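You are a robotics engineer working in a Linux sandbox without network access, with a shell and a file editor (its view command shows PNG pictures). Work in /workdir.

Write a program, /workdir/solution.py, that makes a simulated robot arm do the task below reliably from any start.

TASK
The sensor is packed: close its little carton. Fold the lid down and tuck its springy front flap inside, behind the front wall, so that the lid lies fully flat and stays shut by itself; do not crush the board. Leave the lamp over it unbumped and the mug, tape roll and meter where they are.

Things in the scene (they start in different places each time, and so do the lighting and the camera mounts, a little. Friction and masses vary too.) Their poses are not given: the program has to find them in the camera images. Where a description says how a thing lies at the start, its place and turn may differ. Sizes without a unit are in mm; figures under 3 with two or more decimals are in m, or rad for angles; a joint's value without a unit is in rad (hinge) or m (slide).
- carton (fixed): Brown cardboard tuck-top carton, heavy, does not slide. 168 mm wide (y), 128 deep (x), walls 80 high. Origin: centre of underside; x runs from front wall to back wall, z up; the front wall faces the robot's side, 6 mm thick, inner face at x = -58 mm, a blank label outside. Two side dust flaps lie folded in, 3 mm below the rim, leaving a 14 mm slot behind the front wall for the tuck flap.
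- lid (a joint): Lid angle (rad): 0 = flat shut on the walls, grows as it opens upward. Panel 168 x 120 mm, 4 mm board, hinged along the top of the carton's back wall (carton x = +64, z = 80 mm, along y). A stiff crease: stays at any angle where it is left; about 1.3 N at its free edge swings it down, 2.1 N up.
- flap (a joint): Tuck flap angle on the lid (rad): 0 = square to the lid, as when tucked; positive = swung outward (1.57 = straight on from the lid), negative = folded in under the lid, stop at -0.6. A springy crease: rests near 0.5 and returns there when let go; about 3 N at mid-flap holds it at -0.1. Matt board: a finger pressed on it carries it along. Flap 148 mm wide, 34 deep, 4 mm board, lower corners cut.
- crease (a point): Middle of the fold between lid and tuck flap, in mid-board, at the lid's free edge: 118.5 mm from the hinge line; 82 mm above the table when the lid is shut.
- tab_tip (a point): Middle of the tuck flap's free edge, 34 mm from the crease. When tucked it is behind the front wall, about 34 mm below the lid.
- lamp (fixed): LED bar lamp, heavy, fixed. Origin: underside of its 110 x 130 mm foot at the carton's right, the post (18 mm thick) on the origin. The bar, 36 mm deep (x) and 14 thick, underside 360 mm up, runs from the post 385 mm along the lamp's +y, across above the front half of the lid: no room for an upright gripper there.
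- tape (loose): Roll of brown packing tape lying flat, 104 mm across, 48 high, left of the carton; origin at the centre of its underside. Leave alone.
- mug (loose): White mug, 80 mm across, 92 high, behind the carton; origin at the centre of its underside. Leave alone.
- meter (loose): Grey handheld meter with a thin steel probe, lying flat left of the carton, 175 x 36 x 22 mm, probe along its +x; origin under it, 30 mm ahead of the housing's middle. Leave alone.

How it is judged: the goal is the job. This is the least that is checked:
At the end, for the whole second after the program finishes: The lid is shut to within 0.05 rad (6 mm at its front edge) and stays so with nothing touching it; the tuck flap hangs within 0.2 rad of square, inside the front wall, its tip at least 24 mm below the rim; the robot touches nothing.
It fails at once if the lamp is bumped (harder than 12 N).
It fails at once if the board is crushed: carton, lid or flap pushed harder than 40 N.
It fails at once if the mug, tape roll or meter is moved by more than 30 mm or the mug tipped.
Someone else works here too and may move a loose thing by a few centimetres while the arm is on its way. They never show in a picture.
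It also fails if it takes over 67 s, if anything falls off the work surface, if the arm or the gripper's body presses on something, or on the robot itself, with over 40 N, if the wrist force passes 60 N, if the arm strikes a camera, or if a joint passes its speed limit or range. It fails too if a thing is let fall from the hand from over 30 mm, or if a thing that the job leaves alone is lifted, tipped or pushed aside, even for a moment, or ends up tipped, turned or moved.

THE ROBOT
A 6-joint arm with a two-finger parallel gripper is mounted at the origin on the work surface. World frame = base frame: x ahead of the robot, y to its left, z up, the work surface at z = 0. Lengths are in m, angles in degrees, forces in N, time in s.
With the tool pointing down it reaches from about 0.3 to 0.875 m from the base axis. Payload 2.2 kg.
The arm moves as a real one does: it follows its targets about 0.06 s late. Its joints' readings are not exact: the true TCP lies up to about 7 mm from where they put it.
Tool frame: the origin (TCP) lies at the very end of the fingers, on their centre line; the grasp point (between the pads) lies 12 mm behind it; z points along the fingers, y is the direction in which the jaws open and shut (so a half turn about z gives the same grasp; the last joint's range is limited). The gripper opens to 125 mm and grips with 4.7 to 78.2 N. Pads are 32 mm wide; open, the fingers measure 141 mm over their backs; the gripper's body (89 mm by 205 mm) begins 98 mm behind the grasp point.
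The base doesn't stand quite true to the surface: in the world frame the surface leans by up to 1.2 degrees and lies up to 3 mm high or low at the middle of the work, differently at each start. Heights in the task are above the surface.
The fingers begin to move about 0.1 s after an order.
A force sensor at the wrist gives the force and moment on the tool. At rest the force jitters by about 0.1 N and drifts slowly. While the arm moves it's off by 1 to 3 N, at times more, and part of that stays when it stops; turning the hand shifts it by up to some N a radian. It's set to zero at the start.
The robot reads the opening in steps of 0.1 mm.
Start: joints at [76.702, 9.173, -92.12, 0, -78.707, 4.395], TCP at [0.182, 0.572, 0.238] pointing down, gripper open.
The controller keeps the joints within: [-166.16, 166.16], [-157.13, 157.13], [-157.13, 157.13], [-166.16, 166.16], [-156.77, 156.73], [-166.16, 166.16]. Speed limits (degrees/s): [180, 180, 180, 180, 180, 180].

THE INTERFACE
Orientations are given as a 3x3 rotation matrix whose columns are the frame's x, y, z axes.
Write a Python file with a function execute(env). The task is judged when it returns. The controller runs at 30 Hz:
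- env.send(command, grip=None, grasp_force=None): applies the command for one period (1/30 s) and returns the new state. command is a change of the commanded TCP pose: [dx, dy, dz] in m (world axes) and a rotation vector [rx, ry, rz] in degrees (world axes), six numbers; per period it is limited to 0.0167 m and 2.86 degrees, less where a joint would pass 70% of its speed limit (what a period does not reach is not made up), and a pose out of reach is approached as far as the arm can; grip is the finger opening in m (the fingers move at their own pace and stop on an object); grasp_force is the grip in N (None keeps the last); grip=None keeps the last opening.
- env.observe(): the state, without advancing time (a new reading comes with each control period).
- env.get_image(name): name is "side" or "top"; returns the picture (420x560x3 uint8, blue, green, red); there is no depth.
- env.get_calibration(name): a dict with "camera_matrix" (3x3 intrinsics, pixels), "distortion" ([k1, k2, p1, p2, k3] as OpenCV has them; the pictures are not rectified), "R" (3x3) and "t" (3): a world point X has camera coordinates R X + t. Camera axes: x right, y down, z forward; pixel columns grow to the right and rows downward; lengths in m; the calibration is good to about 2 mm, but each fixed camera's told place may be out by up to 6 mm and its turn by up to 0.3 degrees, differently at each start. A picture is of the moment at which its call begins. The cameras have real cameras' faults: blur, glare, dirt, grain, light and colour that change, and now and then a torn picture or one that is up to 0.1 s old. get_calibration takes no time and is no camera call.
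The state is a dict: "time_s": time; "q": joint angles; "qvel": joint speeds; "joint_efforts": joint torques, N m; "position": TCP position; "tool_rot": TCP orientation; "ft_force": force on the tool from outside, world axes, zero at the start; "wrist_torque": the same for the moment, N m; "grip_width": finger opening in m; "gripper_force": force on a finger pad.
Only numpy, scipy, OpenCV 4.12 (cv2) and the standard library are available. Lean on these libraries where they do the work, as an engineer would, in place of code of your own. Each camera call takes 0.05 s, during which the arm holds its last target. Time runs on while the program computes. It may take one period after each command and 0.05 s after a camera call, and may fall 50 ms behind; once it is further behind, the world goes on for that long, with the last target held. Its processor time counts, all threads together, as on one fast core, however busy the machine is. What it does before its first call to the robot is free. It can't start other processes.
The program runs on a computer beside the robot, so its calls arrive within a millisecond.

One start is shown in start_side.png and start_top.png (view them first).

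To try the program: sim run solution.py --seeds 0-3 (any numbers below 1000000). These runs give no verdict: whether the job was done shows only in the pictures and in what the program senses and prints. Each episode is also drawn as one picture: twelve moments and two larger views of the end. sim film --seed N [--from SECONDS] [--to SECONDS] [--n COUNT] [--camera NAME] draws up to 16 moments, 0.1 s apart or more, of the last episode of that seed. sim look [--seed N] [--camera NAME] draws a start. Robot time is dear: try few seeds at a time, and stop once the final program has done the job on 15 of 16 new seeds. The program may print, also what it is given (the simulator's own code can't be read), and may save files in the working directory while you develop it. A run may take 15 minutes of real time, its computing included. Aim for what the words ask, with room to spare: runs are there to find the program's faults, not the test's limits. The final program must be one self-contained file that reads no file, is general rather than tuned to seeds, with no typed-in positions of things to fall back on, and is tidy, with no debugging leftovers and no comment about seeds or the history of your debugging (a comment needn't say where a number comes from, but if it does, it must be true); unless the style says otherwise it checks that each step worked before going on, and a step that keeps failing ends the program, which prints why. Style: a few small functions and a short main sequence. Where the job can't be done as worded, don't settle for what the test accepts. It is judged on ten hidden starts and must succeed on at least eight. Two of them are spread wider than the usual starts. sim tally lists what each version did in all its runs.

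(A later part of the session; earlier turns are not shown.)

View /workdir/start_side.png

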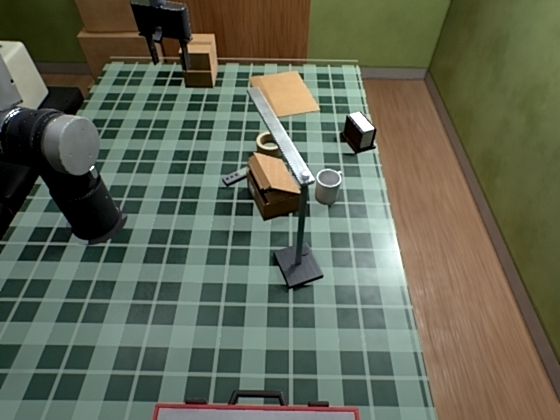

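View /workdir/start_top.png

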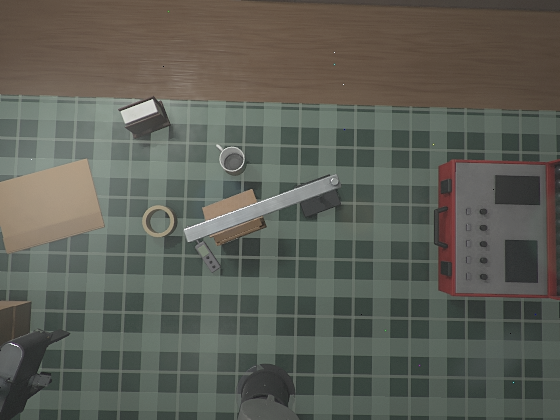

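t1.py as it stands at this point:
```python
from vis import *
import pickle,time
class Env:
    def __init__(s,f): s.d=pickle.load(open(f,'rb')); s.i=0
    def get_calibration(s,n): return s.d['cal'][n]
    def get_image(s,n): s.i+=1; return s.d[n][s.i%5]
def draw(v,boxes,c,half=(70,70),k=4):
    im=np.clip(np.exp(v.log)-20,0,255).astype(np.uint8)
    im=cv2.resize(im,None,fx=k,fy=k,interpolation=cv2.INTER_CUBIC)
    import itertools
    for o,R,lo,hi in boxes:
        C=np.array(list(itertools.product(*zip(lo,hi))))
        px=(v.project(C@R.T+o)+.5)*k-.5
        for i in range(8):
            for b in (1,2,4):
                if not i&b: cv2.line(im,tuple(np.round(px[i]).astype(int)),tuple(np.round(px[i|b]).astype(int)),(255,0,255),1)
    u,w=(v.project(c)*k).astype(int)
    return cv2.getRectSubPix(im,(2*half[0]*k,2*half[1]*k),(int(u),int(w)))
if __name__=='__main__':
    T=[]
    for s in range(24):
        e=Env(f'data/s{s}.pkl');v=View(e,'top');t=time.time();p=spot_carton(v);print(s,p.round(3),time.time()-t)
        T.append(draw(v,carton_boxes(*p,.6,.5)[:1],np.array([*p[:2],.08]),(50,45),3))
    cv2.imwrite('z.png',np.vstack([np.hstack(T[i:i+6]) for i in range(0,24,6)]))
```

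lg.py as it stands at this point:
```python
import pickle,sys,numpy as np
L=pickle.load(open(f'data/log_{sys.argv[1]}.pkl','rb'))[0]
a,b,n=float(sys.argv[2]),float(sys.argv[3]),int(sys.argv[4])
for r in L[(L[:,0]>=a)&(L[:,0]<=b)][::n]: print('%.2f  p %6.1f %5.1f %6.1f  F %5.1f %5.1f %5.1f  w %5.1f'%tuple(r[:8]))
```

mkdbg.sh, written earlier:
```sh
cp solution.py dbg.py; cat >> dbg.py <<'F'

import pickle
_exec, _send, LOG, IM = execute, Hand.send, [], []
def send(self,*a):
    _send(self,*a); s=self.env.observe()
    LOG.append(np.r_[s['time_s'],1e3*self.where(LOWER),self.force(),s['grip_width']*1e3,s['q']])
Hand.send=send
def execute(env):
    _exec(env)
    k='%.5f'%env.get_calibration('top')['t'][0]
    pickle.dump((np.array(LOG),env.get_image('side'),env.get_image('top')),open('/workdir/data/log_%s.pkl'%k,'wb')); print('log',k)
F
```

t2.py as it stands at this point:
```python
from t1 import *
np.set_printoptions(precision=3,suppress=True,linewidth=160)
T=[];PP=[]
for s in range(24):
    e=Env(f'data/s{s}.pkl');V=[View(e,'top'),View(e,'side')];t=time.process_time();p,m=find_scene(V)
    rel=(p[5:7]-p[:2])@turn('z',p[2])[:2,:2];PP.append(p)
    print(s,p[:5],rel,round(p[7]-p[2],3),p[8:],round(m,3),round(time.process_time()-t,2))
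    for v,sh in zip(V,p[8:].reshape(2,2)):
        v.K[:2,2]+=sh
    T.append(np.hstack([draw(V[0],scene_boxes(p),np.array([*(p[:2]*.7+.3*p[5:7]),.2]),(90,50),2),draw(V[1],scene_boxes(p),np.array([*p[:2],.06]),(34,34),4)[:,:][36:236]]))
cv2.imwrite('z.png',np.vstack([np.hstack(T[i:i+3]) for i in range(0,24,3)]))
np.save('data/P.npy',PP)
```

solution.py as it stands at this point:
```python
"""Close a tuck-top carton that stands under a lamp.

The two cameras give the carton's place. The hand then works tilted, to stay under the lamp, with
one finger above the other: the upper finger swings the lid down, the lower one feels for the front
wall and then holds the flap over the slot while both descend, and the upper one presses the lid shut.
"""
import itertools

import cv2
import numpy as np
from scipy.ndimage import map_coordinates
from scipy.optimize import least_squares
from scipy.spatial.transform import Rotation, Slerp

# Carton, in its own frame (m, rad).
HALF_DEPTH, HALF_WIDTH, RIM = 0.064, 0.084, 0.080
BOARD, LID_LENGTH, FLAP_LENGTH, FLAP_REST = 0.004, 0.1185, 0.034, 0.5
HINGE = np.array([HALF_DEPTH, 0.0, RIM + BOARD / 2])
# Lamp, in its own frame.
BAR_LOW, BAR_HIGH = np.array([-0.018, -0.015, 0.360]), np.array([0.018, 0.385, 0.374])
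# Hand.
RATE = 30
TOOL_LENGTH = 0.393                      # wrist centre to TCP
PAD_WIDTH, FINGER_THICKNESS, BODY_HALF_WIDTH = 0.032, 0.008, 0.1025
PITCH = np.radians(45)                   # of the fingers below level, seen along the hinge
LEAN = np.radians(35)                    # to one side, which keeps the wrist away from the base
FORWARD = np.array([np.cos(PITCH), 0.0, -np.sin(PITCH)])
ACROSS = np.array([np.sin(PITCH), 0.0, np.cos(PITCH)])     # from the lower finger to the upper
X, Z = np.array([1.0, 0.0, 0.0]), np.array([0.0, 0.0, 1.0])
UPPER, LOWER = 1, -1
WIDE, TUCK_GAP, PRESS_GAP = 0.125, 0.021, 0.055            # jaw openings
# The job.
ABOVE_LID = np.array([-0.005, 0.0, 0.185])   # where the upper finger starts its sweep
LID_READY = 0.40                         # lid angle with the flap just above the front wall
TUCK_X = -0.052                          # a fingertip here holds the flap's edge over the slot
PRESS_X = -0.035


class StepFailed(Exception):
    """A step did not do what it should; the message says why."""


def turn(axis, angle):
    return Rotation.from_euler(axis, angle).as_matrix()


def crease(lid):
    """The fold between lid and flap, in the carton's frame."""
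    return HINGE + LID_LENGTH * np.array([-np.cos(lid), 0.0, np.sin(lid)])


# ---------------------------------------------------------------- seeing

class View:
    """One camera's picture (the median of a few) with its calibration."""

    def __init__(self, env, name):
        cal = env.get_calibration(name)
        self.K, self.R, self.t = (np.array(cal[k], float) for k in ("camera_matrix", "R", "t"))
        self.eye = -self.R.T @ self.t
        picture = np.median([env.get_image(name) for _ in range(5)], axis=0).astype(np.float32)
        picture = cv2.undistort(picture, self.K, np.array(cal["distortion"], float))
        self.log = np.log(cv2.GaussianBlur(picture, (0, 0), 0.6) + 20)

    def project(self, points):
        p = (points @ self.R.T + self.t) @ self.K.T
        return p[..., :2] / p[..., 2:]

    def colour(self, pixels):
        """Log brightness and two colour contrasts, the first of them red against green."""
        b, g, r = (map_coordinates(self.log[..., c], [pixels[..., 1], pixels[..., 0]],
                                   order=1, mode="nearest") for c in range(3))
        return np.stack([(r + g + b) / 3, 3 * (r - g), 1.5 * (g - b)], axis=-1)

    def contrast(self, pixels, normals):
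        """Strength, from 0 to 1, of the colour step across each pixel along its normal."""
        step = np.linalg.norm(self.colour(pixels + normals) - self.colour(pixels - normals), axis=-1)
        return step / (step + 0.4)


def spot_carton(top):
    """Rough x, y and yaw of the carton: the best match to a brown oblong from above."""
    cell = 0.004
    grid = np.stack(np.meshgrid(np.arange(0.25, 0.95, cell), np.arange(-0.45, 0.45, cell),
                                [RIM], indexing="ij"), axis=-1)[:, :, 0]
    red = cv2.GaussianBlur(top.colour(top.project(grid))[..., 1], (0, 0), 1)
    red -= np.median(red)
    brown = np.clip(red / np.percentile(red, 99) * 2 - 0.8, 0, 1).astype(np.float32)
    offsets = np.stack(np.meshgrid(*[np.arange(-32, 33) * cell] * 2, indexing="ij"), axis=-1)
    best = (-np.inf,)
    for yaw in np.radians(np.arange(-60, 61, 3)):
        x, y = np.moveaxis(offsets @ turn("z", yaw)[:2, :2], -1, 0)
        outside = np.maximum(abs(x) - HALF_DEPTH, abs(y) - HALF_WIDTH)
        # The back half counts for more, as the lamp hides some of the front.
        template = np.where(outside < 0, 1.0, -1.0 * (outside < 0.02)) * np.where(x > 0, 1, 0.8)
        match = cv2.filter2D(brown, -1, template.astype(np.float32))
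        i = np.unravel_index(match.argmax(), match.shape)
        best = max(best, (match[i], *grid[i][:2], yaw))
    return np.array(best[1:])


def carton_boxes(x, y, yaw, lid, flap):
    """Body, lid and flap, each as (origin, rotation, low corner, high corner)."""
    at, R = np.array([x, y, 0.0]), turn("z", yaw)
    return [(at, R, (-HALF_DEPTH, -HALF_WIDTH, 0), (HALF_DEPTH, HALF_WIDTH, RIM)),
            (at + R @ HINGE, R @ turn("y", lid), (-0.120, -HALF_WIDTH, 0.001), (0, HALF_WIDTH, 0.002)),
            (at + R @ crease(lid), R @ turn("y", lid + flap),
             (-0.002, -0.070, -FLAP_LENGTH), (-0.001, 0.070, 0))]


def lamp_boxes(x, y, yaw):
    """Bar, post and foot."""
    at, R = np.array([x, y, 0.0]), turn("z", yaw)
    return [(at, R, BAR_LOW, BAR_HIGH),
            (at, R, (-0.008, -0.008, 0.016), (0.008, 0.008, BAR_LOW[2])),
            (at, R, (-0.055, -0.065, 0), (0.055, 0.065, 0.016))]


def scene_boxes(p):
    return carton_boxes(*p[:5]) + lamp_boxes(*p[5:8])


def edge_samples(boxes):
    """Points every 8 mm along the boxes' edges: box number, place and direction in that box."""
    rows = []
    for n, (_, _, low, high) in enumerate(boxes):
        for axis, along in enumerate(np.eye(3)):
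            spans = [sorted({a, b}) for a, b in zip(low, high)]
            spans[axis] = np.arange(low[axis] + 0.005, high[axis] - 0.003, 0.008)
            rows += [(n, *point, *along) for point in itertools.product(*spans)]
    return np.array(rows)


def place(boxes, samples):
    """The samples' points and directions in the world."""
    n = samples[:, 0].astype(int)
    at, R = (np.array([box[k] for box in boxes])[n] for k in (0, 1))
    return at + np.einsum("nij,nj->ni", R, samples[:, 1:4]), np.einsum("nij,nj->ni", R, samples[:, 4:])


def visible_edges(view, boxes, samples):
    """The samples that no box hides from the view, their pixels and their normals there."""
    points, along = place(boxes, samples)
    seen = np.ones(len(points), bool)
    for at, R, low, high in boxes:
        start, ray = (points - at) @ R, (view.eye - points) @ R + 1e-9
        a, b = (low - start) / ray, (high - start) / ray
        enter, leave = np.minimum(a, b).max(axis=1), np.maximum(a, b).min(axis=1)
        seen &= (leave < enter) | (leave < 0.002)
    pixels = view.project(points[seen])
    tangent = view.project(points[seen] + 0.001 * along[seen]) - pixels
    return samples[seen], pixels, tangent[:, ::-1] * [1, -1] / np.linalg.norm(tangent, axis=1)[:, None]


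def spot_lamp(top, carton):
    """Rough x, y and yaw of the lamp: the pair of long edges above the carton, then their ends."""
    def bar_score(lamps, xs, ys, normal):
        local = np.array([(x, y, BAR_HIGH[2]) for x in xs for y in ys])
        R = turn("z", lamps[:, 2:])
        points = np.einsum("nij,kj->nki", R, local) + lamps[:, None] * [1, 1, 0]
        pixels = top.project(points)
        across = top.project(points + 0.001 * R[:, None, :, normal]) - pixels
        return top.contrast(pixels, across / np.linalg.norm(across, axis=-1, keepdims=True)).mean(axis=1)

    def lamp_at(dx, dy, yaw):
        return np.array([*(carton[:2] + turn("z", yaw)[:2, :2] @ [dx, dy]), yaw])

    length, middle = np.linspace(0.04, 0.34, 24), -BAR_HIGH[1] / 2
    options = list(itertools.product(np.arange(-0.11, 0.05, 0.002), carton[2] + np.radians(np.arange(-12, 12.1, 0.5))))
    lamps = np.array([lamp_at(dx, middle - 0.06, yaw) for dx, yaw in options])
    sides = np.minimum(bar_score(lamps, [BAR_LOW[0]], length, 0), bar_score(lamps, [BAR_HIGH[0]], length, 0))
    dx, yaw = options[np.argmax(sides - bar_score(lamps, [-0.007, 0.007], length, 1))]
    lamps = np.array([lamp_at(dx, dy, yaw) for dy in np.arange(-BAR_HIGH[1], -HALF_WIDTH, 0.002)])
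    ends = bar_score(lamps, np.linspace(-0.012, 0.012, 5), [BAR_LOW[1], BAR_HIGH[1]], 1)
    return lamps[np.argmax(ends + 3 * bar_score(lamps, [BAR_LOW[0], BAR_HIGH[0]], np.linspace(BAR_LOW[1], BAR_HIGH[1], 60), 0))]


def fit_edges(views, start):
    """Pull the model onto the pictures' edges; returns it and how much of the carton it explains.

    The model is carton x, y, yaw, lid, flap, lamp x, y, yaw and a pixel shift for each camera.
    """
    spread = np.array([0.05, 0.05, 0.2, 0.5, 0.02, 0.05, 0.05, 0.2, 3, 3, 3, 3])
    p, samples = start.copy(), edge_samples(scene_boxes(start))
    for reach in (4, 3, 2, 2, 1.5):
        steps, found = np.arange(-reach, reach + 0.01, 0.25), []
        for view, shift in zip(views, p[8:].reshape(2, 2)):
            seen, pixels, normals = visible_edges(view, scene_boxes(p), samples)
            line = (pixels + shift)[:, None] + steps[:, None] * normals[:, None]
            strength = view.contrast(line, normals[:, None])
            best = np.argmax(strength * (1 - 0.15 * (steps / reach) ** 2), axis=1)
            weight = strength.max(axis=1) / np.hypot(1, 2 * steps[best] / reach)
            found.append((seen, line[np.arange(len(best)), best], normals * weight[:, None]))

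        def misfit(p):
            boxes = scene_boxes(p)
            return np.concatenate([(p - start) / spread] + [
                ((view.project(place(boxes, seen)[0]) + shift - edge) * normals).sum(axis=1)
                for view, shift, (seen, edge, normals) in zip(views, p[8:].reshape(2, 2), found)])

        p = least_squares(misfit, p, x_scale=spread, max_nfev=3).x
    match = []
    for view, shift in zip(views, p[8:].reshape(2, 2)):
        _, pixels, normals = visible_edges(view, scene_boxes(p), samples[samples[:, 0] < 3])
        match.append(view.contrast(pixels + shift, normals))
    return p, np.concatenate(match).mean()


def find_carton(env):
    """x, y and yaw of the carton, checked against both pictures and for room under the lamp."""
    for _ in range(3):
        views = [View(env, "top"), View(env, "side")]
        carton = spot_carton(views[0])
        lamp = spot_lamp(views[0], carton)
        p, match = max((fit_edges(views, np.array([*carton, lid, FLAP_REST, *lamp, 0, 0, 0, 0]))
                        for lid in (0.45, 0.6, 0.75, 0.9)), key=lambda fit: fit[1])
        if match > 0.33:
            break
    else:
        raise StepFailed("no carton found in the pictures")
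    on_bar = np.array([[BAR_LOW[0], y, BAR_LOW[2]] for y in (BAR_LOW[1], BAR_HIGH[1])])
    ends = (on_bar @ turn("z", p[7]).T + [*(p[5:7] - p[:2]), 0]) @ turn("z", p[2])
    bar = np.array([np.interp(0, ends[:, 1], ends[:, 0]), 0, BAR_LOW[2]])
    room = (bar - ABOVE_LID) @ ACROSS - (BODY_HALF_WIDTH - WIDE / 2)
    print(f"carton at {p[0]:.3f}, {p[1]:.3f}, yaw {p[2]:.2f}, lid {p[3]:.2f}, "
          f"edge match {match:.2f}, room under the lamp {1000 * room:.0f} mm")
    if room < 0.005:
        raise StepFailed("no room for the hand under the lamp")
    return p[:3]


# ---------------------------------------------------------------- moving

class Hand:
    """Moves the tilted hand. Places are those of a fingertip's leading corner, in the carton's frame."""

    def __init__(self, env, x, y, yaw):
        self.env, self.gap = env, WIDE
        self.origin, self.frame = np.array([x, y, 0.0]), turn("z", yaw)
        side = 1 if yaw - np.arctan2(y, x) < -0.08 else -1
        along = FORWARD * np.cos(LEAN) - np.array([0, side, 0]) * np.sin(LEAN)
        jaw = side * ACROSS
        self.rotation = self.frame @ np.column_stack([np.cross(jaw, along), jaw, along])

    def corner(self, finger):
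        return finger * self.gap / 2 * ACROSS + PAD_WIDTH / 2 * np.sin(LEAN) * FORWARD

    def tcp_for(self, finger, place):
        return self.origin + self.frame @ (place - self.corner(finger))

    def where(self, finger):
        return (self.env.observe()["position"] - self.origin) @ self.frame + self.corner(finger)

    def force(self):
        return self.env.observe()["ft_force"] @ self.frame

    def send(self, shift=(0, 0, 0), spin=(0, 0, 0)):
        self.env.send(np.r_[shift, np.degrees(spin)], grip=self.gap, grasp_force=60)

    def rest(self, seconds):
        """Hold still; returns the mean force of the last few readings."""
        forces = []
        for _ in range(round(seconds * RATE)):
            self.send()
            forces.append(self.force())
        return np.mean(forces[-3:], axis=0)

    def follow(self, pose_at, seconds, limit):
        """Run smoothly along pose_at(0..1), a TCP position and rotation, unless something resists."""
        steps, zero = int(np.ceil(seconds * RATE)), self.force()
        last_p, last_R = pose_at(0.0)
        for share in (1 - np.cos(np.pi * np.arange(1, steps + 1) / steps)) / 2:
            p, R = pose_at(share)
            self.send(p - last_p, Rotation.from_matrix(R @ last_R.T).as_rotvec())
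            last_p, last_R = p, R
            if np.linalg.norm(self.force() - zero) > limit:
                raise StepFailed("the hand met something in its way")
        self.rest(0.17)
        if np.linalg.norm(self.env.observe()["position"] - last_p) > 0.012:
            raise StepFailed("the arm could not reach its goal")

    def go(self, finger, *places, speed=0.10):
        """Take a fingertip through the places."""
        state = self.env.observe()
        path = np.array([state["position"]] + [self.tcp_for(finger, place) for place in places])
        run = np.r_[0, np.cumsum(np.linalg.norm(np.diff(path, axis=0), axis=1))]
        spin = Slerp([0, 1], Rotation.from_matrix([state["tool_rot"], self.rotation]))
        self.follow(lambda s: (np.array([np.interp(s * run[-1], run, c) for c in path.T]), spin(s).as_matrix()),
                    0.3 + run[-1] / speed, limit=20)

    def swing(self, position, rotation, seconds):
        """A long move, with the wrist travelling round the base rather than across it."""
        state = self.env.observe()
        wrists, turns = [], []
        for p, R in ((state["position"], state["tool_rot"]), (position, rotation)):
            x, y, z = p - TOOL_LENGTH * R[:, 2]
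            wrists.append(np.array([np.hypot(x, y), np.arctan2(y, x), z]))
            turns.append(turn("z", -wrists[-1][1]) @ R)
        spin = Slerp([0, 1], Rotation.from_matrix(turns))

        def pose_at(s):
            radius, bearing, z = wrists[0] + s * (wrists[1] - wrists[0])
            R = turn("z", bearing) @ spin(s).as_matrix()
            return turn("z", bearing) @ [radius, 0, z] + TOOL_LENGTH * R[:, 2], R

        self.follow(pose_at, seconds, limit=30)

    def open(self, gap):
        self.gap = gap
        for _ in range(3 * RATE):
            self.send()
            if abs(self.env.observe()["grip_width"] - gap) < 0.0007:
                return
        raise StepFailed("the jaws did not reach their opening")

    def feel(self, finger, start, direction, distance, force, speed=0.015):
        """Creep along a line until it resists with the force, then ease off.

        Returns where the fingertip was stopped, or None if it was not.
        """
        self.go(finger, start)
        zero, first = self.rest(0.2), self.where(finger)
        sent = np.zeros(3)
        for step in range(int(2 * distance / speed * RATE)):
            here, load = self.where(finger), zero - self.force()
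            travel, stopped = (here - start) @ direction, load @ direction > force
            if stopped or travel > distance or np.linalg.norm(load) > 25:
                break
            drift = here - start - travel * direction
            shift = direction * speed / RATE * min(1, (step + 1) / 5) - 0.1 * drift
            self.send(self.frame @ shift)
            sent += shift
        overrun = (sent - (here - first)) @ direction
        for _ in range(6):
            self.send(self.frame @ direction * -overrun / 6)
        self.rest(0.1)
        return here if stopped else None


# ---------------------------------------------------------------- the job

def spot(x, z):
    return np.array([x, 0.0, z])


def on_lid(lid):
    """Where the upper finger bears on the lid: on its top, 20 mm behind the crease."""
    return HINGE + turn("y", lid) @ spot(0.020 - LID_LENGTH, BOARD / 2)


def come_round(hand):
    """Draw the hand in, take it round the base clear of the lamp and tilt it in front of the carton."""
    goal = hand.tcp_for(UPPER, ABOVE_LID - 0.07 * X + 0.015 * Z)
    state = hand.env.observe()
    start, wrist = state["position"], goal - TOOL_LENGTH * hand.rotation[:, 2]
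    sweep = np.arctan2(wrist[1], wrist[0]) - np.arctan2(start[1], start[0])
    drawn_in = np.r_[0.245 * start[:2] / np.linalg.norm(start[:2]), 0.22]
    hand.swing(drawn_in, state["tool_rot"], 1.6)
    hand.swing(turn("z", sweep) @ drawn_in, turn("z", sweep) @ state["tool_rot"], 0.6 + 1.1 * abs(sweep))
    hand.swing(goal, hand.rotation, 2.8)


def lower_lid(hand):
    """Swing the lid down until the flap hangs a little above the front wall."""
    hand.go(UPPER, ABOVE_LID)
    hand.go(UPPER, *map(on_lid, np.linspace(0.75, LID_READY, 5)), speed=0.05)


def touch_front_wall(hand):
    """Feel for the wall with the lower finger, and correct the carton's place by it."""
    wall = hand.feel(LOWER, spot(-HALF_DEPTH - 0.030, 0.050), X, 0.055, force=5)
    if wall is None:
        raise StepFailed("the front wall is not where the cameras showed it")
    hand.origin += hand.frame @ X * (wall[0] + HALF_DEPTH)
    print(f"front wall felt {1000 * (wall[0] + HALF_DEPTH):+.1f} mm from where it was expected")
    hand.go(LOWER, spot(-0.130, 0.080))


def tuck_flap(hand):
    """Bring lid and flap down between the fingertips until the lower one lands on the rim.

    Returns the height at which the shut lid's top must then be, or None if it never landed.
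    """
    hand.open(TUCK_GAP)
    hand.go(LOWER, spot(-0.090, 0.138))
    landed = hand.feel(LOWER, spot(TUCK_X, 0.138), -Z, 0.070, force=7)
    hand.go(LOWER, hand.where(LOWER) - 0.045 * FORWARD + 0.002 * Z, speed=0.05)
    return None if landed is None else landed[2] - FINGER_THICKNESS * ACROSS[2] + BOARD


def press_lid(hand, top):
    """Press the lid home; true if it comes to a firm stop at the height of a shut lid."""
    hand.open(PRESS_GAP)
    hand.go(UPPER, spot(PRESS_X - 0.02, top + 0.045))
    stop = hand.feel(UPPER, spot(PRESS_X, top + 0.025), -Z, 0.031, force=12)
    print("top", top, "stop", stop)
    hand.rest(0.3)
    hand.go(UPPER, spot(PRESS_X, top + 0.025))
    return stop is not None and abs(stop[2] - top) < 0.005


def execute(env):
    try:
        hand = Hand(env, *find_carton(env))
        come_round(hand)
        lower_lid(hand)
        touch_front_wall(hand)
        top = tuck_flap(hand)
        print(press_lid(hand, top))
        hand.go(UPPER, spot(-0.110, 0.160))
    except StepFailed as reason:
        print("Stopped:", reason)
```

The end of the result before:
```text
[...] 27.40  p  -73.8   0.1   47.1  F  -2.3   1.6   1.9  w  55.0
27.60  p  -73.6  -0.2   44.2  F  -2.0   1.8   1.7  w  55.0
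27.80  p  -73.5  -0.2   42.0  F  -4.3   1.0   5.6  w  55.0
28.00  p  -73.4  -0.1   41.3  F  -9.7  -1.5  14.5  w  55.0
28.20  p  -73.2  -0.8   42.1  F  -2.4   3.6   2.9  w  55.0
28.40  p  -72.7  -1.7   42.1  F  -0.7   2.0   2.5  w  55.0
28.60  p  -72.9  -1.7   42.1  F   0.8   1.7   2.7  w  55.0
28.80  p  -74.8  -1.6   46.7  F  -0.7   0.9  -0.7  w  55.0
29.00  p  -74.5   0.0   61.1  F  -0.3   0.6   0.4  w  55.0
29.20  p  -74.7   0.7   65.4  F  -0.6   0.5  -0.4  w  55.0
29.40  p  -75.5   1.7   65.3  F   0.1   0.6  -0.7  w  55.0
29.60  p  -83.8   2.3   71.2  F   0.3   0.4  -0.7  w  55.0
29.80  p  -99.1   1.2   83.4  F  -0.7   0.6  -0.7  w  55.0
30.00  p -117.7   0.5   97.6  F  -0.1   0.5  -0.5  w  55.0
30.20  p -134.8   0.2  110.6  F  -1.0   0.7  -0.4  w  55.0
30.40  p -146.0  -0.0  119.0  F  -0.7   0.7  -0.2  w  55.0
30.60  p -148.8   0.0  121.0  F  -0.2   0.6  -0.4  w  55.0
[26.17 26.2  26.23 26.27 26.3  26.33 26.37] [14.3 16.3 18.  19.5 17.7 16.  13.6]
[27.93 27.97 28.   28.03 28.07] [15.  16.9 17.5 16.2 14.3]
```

```bash
cd /workdir; python3 - <<'E'
s=open('solution.py').read()
def rep(a,b):
    global s
    assert a in s,a
    s=s.replace(a,b)
rep("np.arange(0.25, 0.95, cell), np.arange(-0.45, 0.45, cell)","np.arange(0.28, 0.86, cell), np.arange(-0.40, 0.40, cell)")
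rep("template.astype(np.float32))","template.astype(np.float32), borderType=cv2.BORDER_CONSTANT)")
rep("force, speed=0.015):","force, speed=0.018):")
a=s.index("def tuck_flap(")
s=s[:a]+'''def tuck_flap(hand):
    """Bring lid and flap down between the fingertips until the lower one lands on the rim.

    Returns the height, as the arm reads it, at which the top of the shut lid must lie.
    """
    hand.open(TUCK_GAP)
    hand.go(LOWER, spot(-0.090, 0.138))
    landed = hand.feel(LOWER, spot(TUCK_X, 0.138), -Z, 0.070, force=7)
    if landed is None or landed[2] > RIM + 0.020:
        raise StepFailed("the flap did not go down into its slot")
    hand.back_off()
    return landed[2] - FINGER_THICKNESS * ACROSS[2] + BOARD


def press_lid(hand, top):
    """Press the lid home, let go, and feel lightly whether it has stayed there."""
    hand.open(PRESS_GAP)
    stop = hand.feel(UPPER, spot(PRESS_X, top + 0.028), -Z, 0.034, force=8)
    if stop is None or abs(stop[2] - top) > 0.005:
        raise StepFailed("the lid did not come to rest on the rim")
    again = hand.feel(UPPER, stop + 0.012 * Z, -Z, 0.016, force=1.3, speed=0.010)
    if again is None or again[2] - stop[2] > 0.004:
        raise StepFailed("the lid did not stay shut")
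    print(f"lid stopped {1000 * (stop[2] - top):+.1f} mm from the height of a shut lid, "
          f"and was {1000 * (again[2] - stop[2]):.1f} mm above that once let go")


def lift_lid(hand):
    """Slide the lower finger up the front wall, so that a flap left outside takes the lid up again."""
    hand.open(LIFT_GAP)
    hand.go(LOWER, spot(-0.110, 0.060), spot(-0.070, 0.060))
    hand.go(LOWER, spot(-0.070, 0.105), speed=0.05)
    hand.back_off()
    hand.open(WIDE)


def close_carton(hand):
    for attempt in range(2):
        try:
            if attempt:
                lift_lid(hand)
            lower_lid(hand)
            touch_front_wall(hand)
            press_lid(hand, tuck_flap(hand))
            return
        except StepFailed as reason:
            print(f"attempt {attempt + 1}: {reason}")
        finally:
            hand.back_off()
    raise StepFailed("the carton would not close")


def execute(env):
    try:
        hand = Hand(env, *find_carton(env))
        come_round(hand)
        close_carton(hand)
        print("The carton is shut.")
    except StepFailed as reason:
        print("Stopped:", reason)
'''
rep("WIDE, TUCK_GAP, PRESS_GAP = 0.125, 0.021, 0.055            # jaw openings","WIDE, TUCK_GAP, PRESS_GAP, LIFT_GAP = 0.125, 0.021, 0.055, 0.070      # jaw openings")
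rep('''    def swing(''','''    def back_off(self):
        """Withdraw along the fingers."""
        self.go(LOWER, self.where(LOWER) - 0.045 * FORWARD + 0.002 * Z, speed=0.06)

    def swing(''')
open('solution.py','w').write(s)
E
cat > t3.py <<'E'
import solution as S, numpy as np, cv2
from t1 import Env
f=cv2.filter2D;M=[]
def g(*a,**k): M.append(f(*a,**k)); return M[-1]
cv2.filter2D=g
for s in range(24):
    M.clear();S.find_carton(Env(f'data/s{s}.pkl'));m=np.max(M,0);i=np.unravel_index(m.argmax(),m.shape)
    I,J=np.indices(m.shape);print('    best %.0f rival %.0f'%(m[i],m[np.hypot(I-i[0],J-i[1])>25].max()))
E
OMP_NUM_THREADS=1 python3 t3.py | paste - -
sh mkdbg.sh; sed -e 's/^TUCK_X = -0.052/TUCK_X = -0.058/' dbg.py > dbg2.py; cat >> dbg2.py <<'E'
_lift=lift_lid
def lift_lid(h):
    global TUCK_X
    TUCK_X=-0.052; print('retry at',h.env.observe()['time_s']); _lift(h)
E
sim run dbg2.py --seeds 11 --film
```

```text
carton at 0.522, -0.025, yaw -0.41, lid 0.58, edge match 0.55, room under the lamp 55 mm	    best 680 rival 241
carton at 0.555, 0.088, yaw 0.36, lid 0.55, edge match 0.54, room under the lamp 58 mm	    best 746 rival 274
carton at 0.585, 0.036, yaw -0.34, lid 0.52, edge match 0.47, room under the lamp 67 mm	    best 701 rival 268
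carton at 0.634, -0.052, yaw 0.07, lid 1.08, edge match 0.54, room under the lamp 58 mm	    best 701 rival 248
carton at 0.636, -0.007, yaw -0.35, lid 0.64, edge match 0.47, room under the lamp 66 mm	    best 695 rival 262
carton at 0.565, 0.136, yaw -0.20, lid 0.45, edge match 0.54, room under the lamp 61 mm	    best 719 rival 253
carton at 0.514, -0.124, yaw -0.10, lid 0.63, edge match 0.56, room under the lamp 67 mm	    best 745 rival 223
carton at 0.514, 0.102, yaw -0.24, lid 0.69, edge match 0.48, room under the lamp 44 mm	    best 895 rival 291
carton at 0.497, 0.073, yaw 0.23, lid 0.70, edge match 0.51, room under the lamp 66 mm	    best 726 rival 233
carton at 0.638, 0.044, yaw 0.20, lid 0.66, edge match 0.46, room under the lamp 53 mm	    best 763 rival 232
carton at 0.640, -0.125, yaw -0.29, lid 0.75, edge match 0.45, room under the lamp 49 mm	    best 737 rival 253
carton at 0.481, 0.000, yaw -0.38, lid 0.65, edge match 0.46, room under the lamp 59 mm	    best 765 rival 245
carton at 0.627, 0.135, yaw -0.27, lid 0.51, edge match 0.56, room under the lamp 63 mm	    best 720 rival 252
carton at 0.567, 0.079, yaw -0.22, lid 0.60, edge match 0.56, room under the lamp 62 mm	    best 734 rival 255
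carton at 0.529, 0.036, yaw 0.30, lid 0.54, edge match 0.57, room under the lamp 54 mm	    best 742 rival 252
carton at 0.631, -0.003, yaw -0.39, lid 0.77, edge match 0.49, room under the lamp 62 mm	    best 727 rival 258
carton at 0.550, -0.016, yaw -0.14, lid 0.53, edge match 0.59, room under the lamp 50 mm	    best 765 rival 247
carton at 0.605, -0.078, yaw -0.11, lid 0.52, edge match 0.52, room under the lamp 48 mm	    best 748 rival 225
carton at 0.604, 0.104, yaw -0.35, lid 0.62, edge match 0.48, room under the lamp 60 mm	    best 753 rival 259
carton at 0.650, 0.094, yaw -0.36, lid 0.77, edge match 0.57, room under the lamp 51 mm	    best 740 rival 250
carton at 0.592, -0.001, yaw 0.02, lid 0.49, edge match 0.59, room under the lamp 42 mm	    best 758 rival 237
carton at 0.669, 0.005, yaw -0.34, lid 0.57, edge match 0.46, room under the lamp 67 mm	    best 674 rival 259
carton at 0.511, -0.183, yaw 0.14, lid 0.64, edge match 0.53, room under the lamp 49 mm	    best 888 rival 307
carton at 0.644, 0.028, yaw -0.31, lid 0.73, edge match 0.52, room under the lamp 61 mm	    best 695 rival 273
seed 11: ran (54.25 s, 0.78 s of it while the program computed)
  peaks (forces smoothed over 0.04 s; joint_speed as a share of its limit): {'wrist_N': 17.41, 'joint_speed': 0.31}
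  printed:
    carton at 0.482, 0.000, yaw -0.38, lid 0.65, edge match 0.47, room under the lamp 59 mm
    front wall felt +6.8 mm from where it was expected
    attempt 1: the lid did not come to rest on the rim
    retry at 26.7833
    front wall felt +0.1 mm from where it was expected
    lid stopped +1.1 mm from the height of a shut lid, and was 0.7 mm above that once let go
    The carton is shut.
    log 0.00224
seed 11 drawn, picture: /workdir/pics/film_31_11.png
1 run
```

View /workdir/pics/film_31_11.png

```bash
cd /workdir; python3 lg.py 0.00224 17 55 7
```

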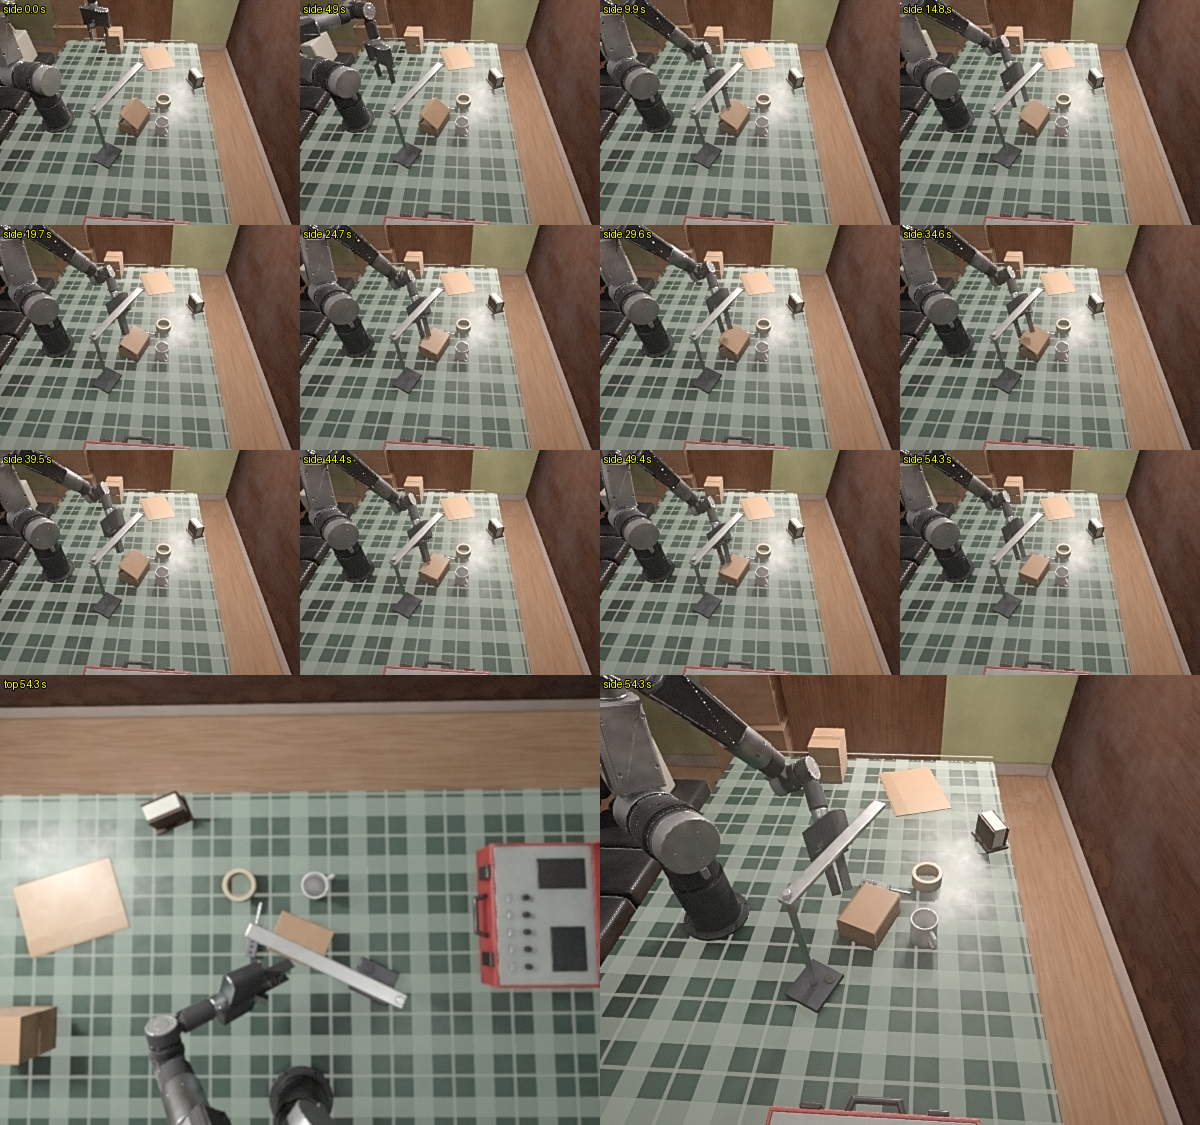

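```text
17.02  p  -57.7  -0.2  137.8  F  -0.6   0.3  -0.1  w  21.0
17.25  p  -57.8   0.0  137.7  F  -0.6   0.1   0.0  w  21.0
17.48  p  -57.7   1.2  134.7  F  -0.4   0.3   0.2  w  21.0
17.72  p  -58.2  -0.1  130.1  F  -0.3   0.2   0.2  w  21.0
17.95  p  -58.2  -0.1  125.7  F  -0.6   0.3   0.4  w  21.0
18.18  p  -58.2   0.0  121.5  F  -0.2   0.1   0.3  w  21.0
18.42  p  -57.9   0.0  117.5  F  -0.3   0.1   0.7  w  21.0
18.65  p  -57.9  -0.3  113.3  F  -0.5   0.3   1.5  w  21.0
18.88  p  -58.1  -0.4  109.0  F  -1.3   0.4   2.1  w  21.0
19.12  p  -58.3  -0.4  104.7  F  -3.5   0.3   2.6  w  21.0
19.35  p  -58.2  -0.4  100.3  F  -4.7   0.0   3.0  w  21.0
19.58  p  -58.1  -0.4   95.9  F  -5.3   0.1   3.1  w  21.0
19.82  p  -58.1  -0.3   91.8  F  -5.8  -0.6   3.1  w  21.0
20.05  p  -58.1  -0.3   88.0  F  -9.3   0.7   6.7  w  21.1
20.28  p  -58.0  -0.3   88.0  F -12.2   0.6   9.4  w  21.1
20.52  p  -58.1  -0.3   88.1  F  -8.9  -1.0   5.3  w  21.1
20.75  p  -62.0   2.1   93.4  F  -0.9   0.0  -0.8  w  21.0
20.98  p  -72.6   1.8  104.8  F  -0.5   0.3   0.3  w  21.0
21.22  p  -82.9   1.6  115.4  F  -0.2   0.3   0.3  w  21.0
21.45  p  -88.8   1.4  121.5  F  -0.5   0.2   0.4  w  21.0
21.68  p -101.3   1.3  109.9  F  -0.4   0.5  -0.0  w  21.0
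21.92  p -101.3   1.3  109.9  F  -0.4   0.4  -0.1  w  50.5
22.15  p -101.2   1.1  109.6  F  -1.0   0.6   0.8  w  55.0
22.38  p  -92.3  -0.3   97.4  F  -0.7   0.4   0.2  w  55.0
22.62  p  -79.3  -0.7   81.6  F  -0.3   0.1  -0.3  w  55.0
22.85  p  -73.8  -0.8   75.0  F  -0.1   0.3  -0.1  w  55.0
23.08  p  -73.7  -0.4   75.4  F  -0.2   0.4   0.4  w  55.0
23.32  p  -73.7  -0.1   75.0  F  -0.4   0.1   0.3  w  55.0
23.55  p  -73.9   0.1   70.6  F  -0.4   0.5  -0.0  w  55.0
23.78  p  -74.0   0.1   66.2  F  -0.5   0.5   0.2  w  55.0
24.02  p  -74.0  -0.1   62.2  F  -1.2   0.7   1.7  w  55.0
24.25  p  -74.1   0.0   58.1  F  -1.8   0.0   2.0  w  55.0
24.48  p  -74.1   0.2   53.7  F  -2.2   0.1   2.2  w  55.0
24.72  p  -73.7   0.2   49.4  F  -2.3   0.2   2.0  w  55.0
24.95  p  -73.7  -0.0   45.4  F  -3.2   0.9   3.1  w  55.0
25.18  p  -73.9  -0.2   41.6  F  -6.2   1.9   6.1  w  55.0
25.42  p  -73.9  -0.2   40.3  F  -5.3   1.2   4.7  w  55.0
25.65  p  -73.8   0.1   40.7  F  -1.5  -0.5   1.2  w  55.0
25.88  p  -79.2   0.0   46.9  F  -0.6   0.2  -0.0  w  55.0
26.12  p  -89.5   0.0   57.8  F  -0.3   0.5  -0.2  w  55.0
26.35  p  -99.5   0.1   68.4  F  -0.2   0.4  -0.0  w  55.0
26.58  p -105.3  -0.0   74.5  F  -0.6   0.2   0.2  w  55.0
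26.82  p -111.1  -0.1   69.7  F  -0.3   0.4   0.1  w  55.0
27.05  p -111.1  -0.2   69.7  F  -0.3   0.1  -0.0  w  69.3
27.28  p -111.3  -0.6   66.5  F  -0.5   0.2   0.7  w  70.0
27.52  p  -97.8  -1.0   59.5  F  -0.9   0.4  -0.3  w  70.0
27.75  p  -77.0  -0.8   58.9  F  -2.4   0.6  -2.1  w  70.0
27.98  p  -70.7  -0.9   59.3  F  -6.4   1.3  -0.2  w  70.1
28.22  p  -70.6  -0.8   59.4  F  -5.1   0.8  -1.3  w  70.1
28.45  p  -69.4  -0.5   67.9  F  -2.5  -0.5  -2.3  w  70.0
28.68  p  -69.5  -0.4   80.7  F  -2.0  -1.2  -1.7  w  70.0
28.92  p  -69.6  -0.1   93.7  F  -1.7  -1.2  -1.6  w  70.0
29.15  p  -69.5   0.1  103.3  F  -2.3  -2.2  -1.3  w  70.0
29.38  p  -69.3   0.6  105.8  F  -2.2  -2.1  -1.3  w  70.0
29.62  p  -69.6   1.4  106.4  F  -1.0  -1.2  -1.5  w  70.0
29.85  p  -75.3   3.2  114.2  F   0.0   0.8   0.4  w  70.0
30.08  p  -86.2   1.6  124.4  F  -0.4  -0.1   0.3  w  70.0
30.32  p  -95.9   1.2  134.3  F  -0.6   0.1   0.2  w  70.0
30.55  p -100.9   1.1  139.4  F  -0.6   0.4   0.2  w  70.0
30.78  p -120.5   0.9  120.1  F  -0.3   0.4  -0.1  w  70.0
31.02  p -120.6   0.9  120.1  F  -0.4   0.3  -0.1  w 113.4
31.25  p -120.6   0.9  120.1  F  -0.3   0.2   0.0  w 124.9
31.48  p -113.5  -0.5  112.8  F  -0.8  -0.1   0.2  w 125.0
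31.72  p  -98.6  -0.8  100.4  F  -0.2   0.3   0.1  w 125.0
31.95  p  -93.3  -0.7   96.3  F  -0.8   0.1   0.4  w 125.0
32.18  p  -93.1  -0.2   96.1  F  -0.6  -0.0   0.3  w 125.0
32.42  p  -93.1   1.0   90.7  F  -0.7  -0.1   0.4  w 125.0
32.65  p  -94.1   0.7   79.0  F  -0.2   0.0   0.1  w 125.0
32.88  p  -95.1   0.7   64.8  F  -0.4   0.5   0.2  w 125.0
33.12  p -102.8   0.9   53.4  F  -0.9  -0.1   0.2  w 125.0
33.35  p -109.9   0.9   43.0  F  -0.7   0.4   0.2  w 125.0
33.58  p -113.5   0.6   35.9  F  -0.4  -0.1   0.1  w 125.0
33.82  p -114.4   0.6   34.1  F  -0.4   0.1   0.2  w 125.0
34.05  p -113.9   0.1   34.3  F  -1.1   0.2  -0.7  w 125.0
34.28  p -101.4   0.1   43.9  F  -0.3  -0.2  -0.1  w 125.0
34.52  p  -93.9  -0.3   50.0  F  -0.2   0.1   0.3  w 125.0
34.75  p  -94.0  -0.4   49.9  F  -0.6   0.2  -0.3  w 125.0
34.98  p  -93.5  -0.1   50.2  F  -0.7   0.5  -0.1  w 125.0
35.22  p  -89.2  -0.0   50.1  F  -0.8   0.6  -0.1  w 125.0
35.45  p  -84.9  -0.0   49.8  F  -0.7   0.1  -0.2  w 125.0
35.68  p  -80.7   0.0   49.9  F  -0.5   0.4   0.0  w 125.0
35.92  p  -76.5   0.0   49.9  F  -0.5   0.2   0.3  w 125.0
36.15  p  -72.3   0.0   50.0  F  -0.6  -0.1  -0.1  w 125.0
36.38  p  -68.1   0.0   50.0  F  -0.6   0.3  -0.1  w 125.0
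36.62  p  -64.2  -0.1   49.8  F  -3.5   0.9   1.2  w 125.0
36.85  p  -63.7  -0.1   49.7  F  -9.6   2.3   4.4  w 125.0
37.08  p  -64.2   0.0   49.9  F  -2.8  -0.6   0.3  w 125.0
37.32  p  -76.9   0.2   56.2  F  -0.4   0.3   0.1  w 125.0
37.55  p  -99.8   0.5   66.7  F  -0.6   0.2  -0.2  w 125.0
37.78  p -120.8   0.6   76.2  F  -0.5   0.0   0.3  w 125.0
38.02  p -130.2   0.5   80.4  F  -1.1   0.1   0.2  w 125.0
38.25  p  -93.5   0.3  117.2  F  -0.8   0.1  -0.0  w 125.0
38.48  p  -93.5   0.3  117.2  F  -0.6   0.3  -0.1  w  72.5
38.72  p  -93.5   0.3  117.1  F  -0.5   0.2  -0.1  w  22.8
38.95  p  -93.4  -1.0  118.3  F  -0.6   0.3  -0.9  w  21.0
39.18  p  -91.1  -1.0  131.9  F  -0.3   0.8   0.3  w  21.0
39.42  p  -89.9  -0.2  138.2  F  -0.5   0.4  -0.0  w  21.0
39.65  p  -88.5  -1.2  138.3  F  -1.3  -0.4   0.6  w  21.0
39.88  p  -71.6  -0.3  138.1  F  -0.8   0.1  -0.6  w  21.0
40.12  p  -54.5  -0.3  137.8  F  -0.0   0.6  -0.0  w  21.0
40.35  p  -51.7  -0.2  137.8  F  -0.3   0.2   0.1  w  21.0
40.58  p  -51.7  -0.2  137.8  F  -0.6   0.3   0.0  w  21.0
40.82  p  -51.7   1.0  135.9  F  -0.6   0.0  -0.1  w  21.0
41.05  p  -52.1   0.1  131.4  F  -0.6   0.2   0.4  w  21.0
41.28  p  -52.2  -0.1  127.0  F  -0.6   0.0   0.1  w  21.0
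41.52  p  -52.0  -0.0  123.0  F  -0.6   0.1   1.1  w  21.0
41.75  p  -52.2  -0.0  118.7  F  -0.9  -0.2   1.9  w  21.0
41.98  p  -52.1  -0.1  114.3  F  -2.0   0.6   2.0  w  21.0
42.22  p  -52.0  -0.2  110.0  F  -2.7   1.0   2.2  w  21.0
42.45  p  -52.1  -0.2  105.8  F  -3.9   1.1   2.5  w  21.0
42.68  p  -52.1  -0.3  101.5  F  -5.2   0.5   2.6  w  21.0
42.92  p  -52.2  -0.3   97.2  F  -6.1   0.8   3.0  w  21.0
43.15  p  -52.3  -0.4   92.7  F  -6.9   0.9   2.4  w  21.0
43.38  p  -52.4  -0.5   88.0  F  -7.7   0.9   2.7  w  21.0
43.62  p  -52.5  -0.6   83.3  F  -8.4   1.3   2.2  w  21.0
43.85  p  -52.4  -0.5   79.0  F  -9.1   1.1   2.0  w  21.1
44.08  p  -52.0  -0.6   75.5  F -10.0   1.2   4.7  w  21.0
44.32  p  -51.7  -0.6   74.9  F -14.1   2.2  10.4  w  21.0
44.55  p  -51.7  -0.6   74.9  F -13.2   1.5   8.7  w  21.0
44.78  p  -55.5  -0.2   77.9  F  -6.0  -2.1  -1.6  w  21.0
45.02  p  -63.7   2.9   90.4  F  -0.6  -0.2  -0.0  w  21.0
45.25  p  -74.5   2.6  101.2  F  -0.8  -0.1   0.1  w  21.0
45.48  p  -81.3   2.4  108.1  F  -0.5   0.1   0.3  w  21.0
45.72  p  -82.3   2.1  109.0  F  -0.5  -0.3  -0.1  w  21.0
45.95  p  -94.3   2.2   97.0  F  -0.4   0.2  -0.0  w  46.1
46.18  p  -94.3   2.1   97.0  F  -0.4   0.1   0.4  w  54.9
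46.42  p  -88.7   0.2   85.9  F  -1.1   0.1   0.1  w  55.0
46.65  p  -78.4  -0.6   69.2  F  -0.3   0.1   0.1  w  55.0
46.88  p  -73.9  -0.8   62.1  F  -0.5   0.0  -0.2  w  55.0
47.12  p  -73.7  -0.3   62.5  F  -0.5   0.3   0.5  w  55.0
47.35  p  -73.7  -0.0   62.2  F  -0.6  -0.2   0.6  w  55.0
47.58  p  -73.8  -0.1   57.7  F  -0.7   0.4   0.3  w  55.0
47.82  p  -74.0   0.0   53.3  F  -0.5   0.3   0.3  w  55.0
48.05  p  -74.0   0.2   49.1  F  -0.5   0.2   0.0  w  55.0
48.28  p  -74.0   0.1   45.3  F  -2.3   0.3   2.4  w  55.0
48.52  p  -74.2   0.1   40.8  F  -2.7   0.0   2.2  w  55.0
48.75  p  -73.8   0.1   36.4  F  -2.6  -0.1   2.1  w  55.0
48.98  p  -73.4  -0.1   35.4  F -11.8   3.3  11.5  w  55.0
49.22  p  -73.5   0.1   35.8  F  -6.4  -0.2   5.3  w  55.0
49.45  p  -72.9   2.1   40.2  F  -0.5   0.6   0.5  w  55.0
49.68  p  -73.3   0.7   47.7  F  -0.7   0.1   0.5  w  55.0
49.92  p  -73.6  -0.2   47.5  F  -0.7   0.3  -0.0  w  55.0
50.15  p  -73.7  -0.6   47.1  F  -0.5   0.4   0.2  w  55.0
50.38  p  -74.3  -1.8   44.3  F  -0.6   0.1   0.2  w  55.0
50.62  p  -73.3   0.4   42.2  F  -0.6   0.4   0.2  w  55.0
50.85  p  -73.2   0.6   40.0  F  -0.7  -0.0   0.1  w  55.0
51.08  p  -73.2   0.7   37.8  F  -0.4   0.3   0.2  w  55.0
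51.32  p  -73.0   0.6   36.1  F  -1.7   1.0   2.6  w  55.0
51.55  p  -73.1   0.4   36.1  F  -1.6   1.8   2.7  w  55.0
51.78  p  -74.5  -0.6   36.5  F   0.7   0.9   0.6  w  55.0
52.02  p  -82.0  -1.2   44.5  F  -0.8   0.5   0.1  w  55.0
52.25  p  -92.4  -0.5   55.9  F  -0.5   0.1   0.1  w  55.0
52.48  p -101.5  -0.3   65.7  F  -0.8  -0.1  -0.4  w  55.0
52.72  p -105.5  -0.3   69.9  F  -0.5   0.2   0.3  w  55.0
```

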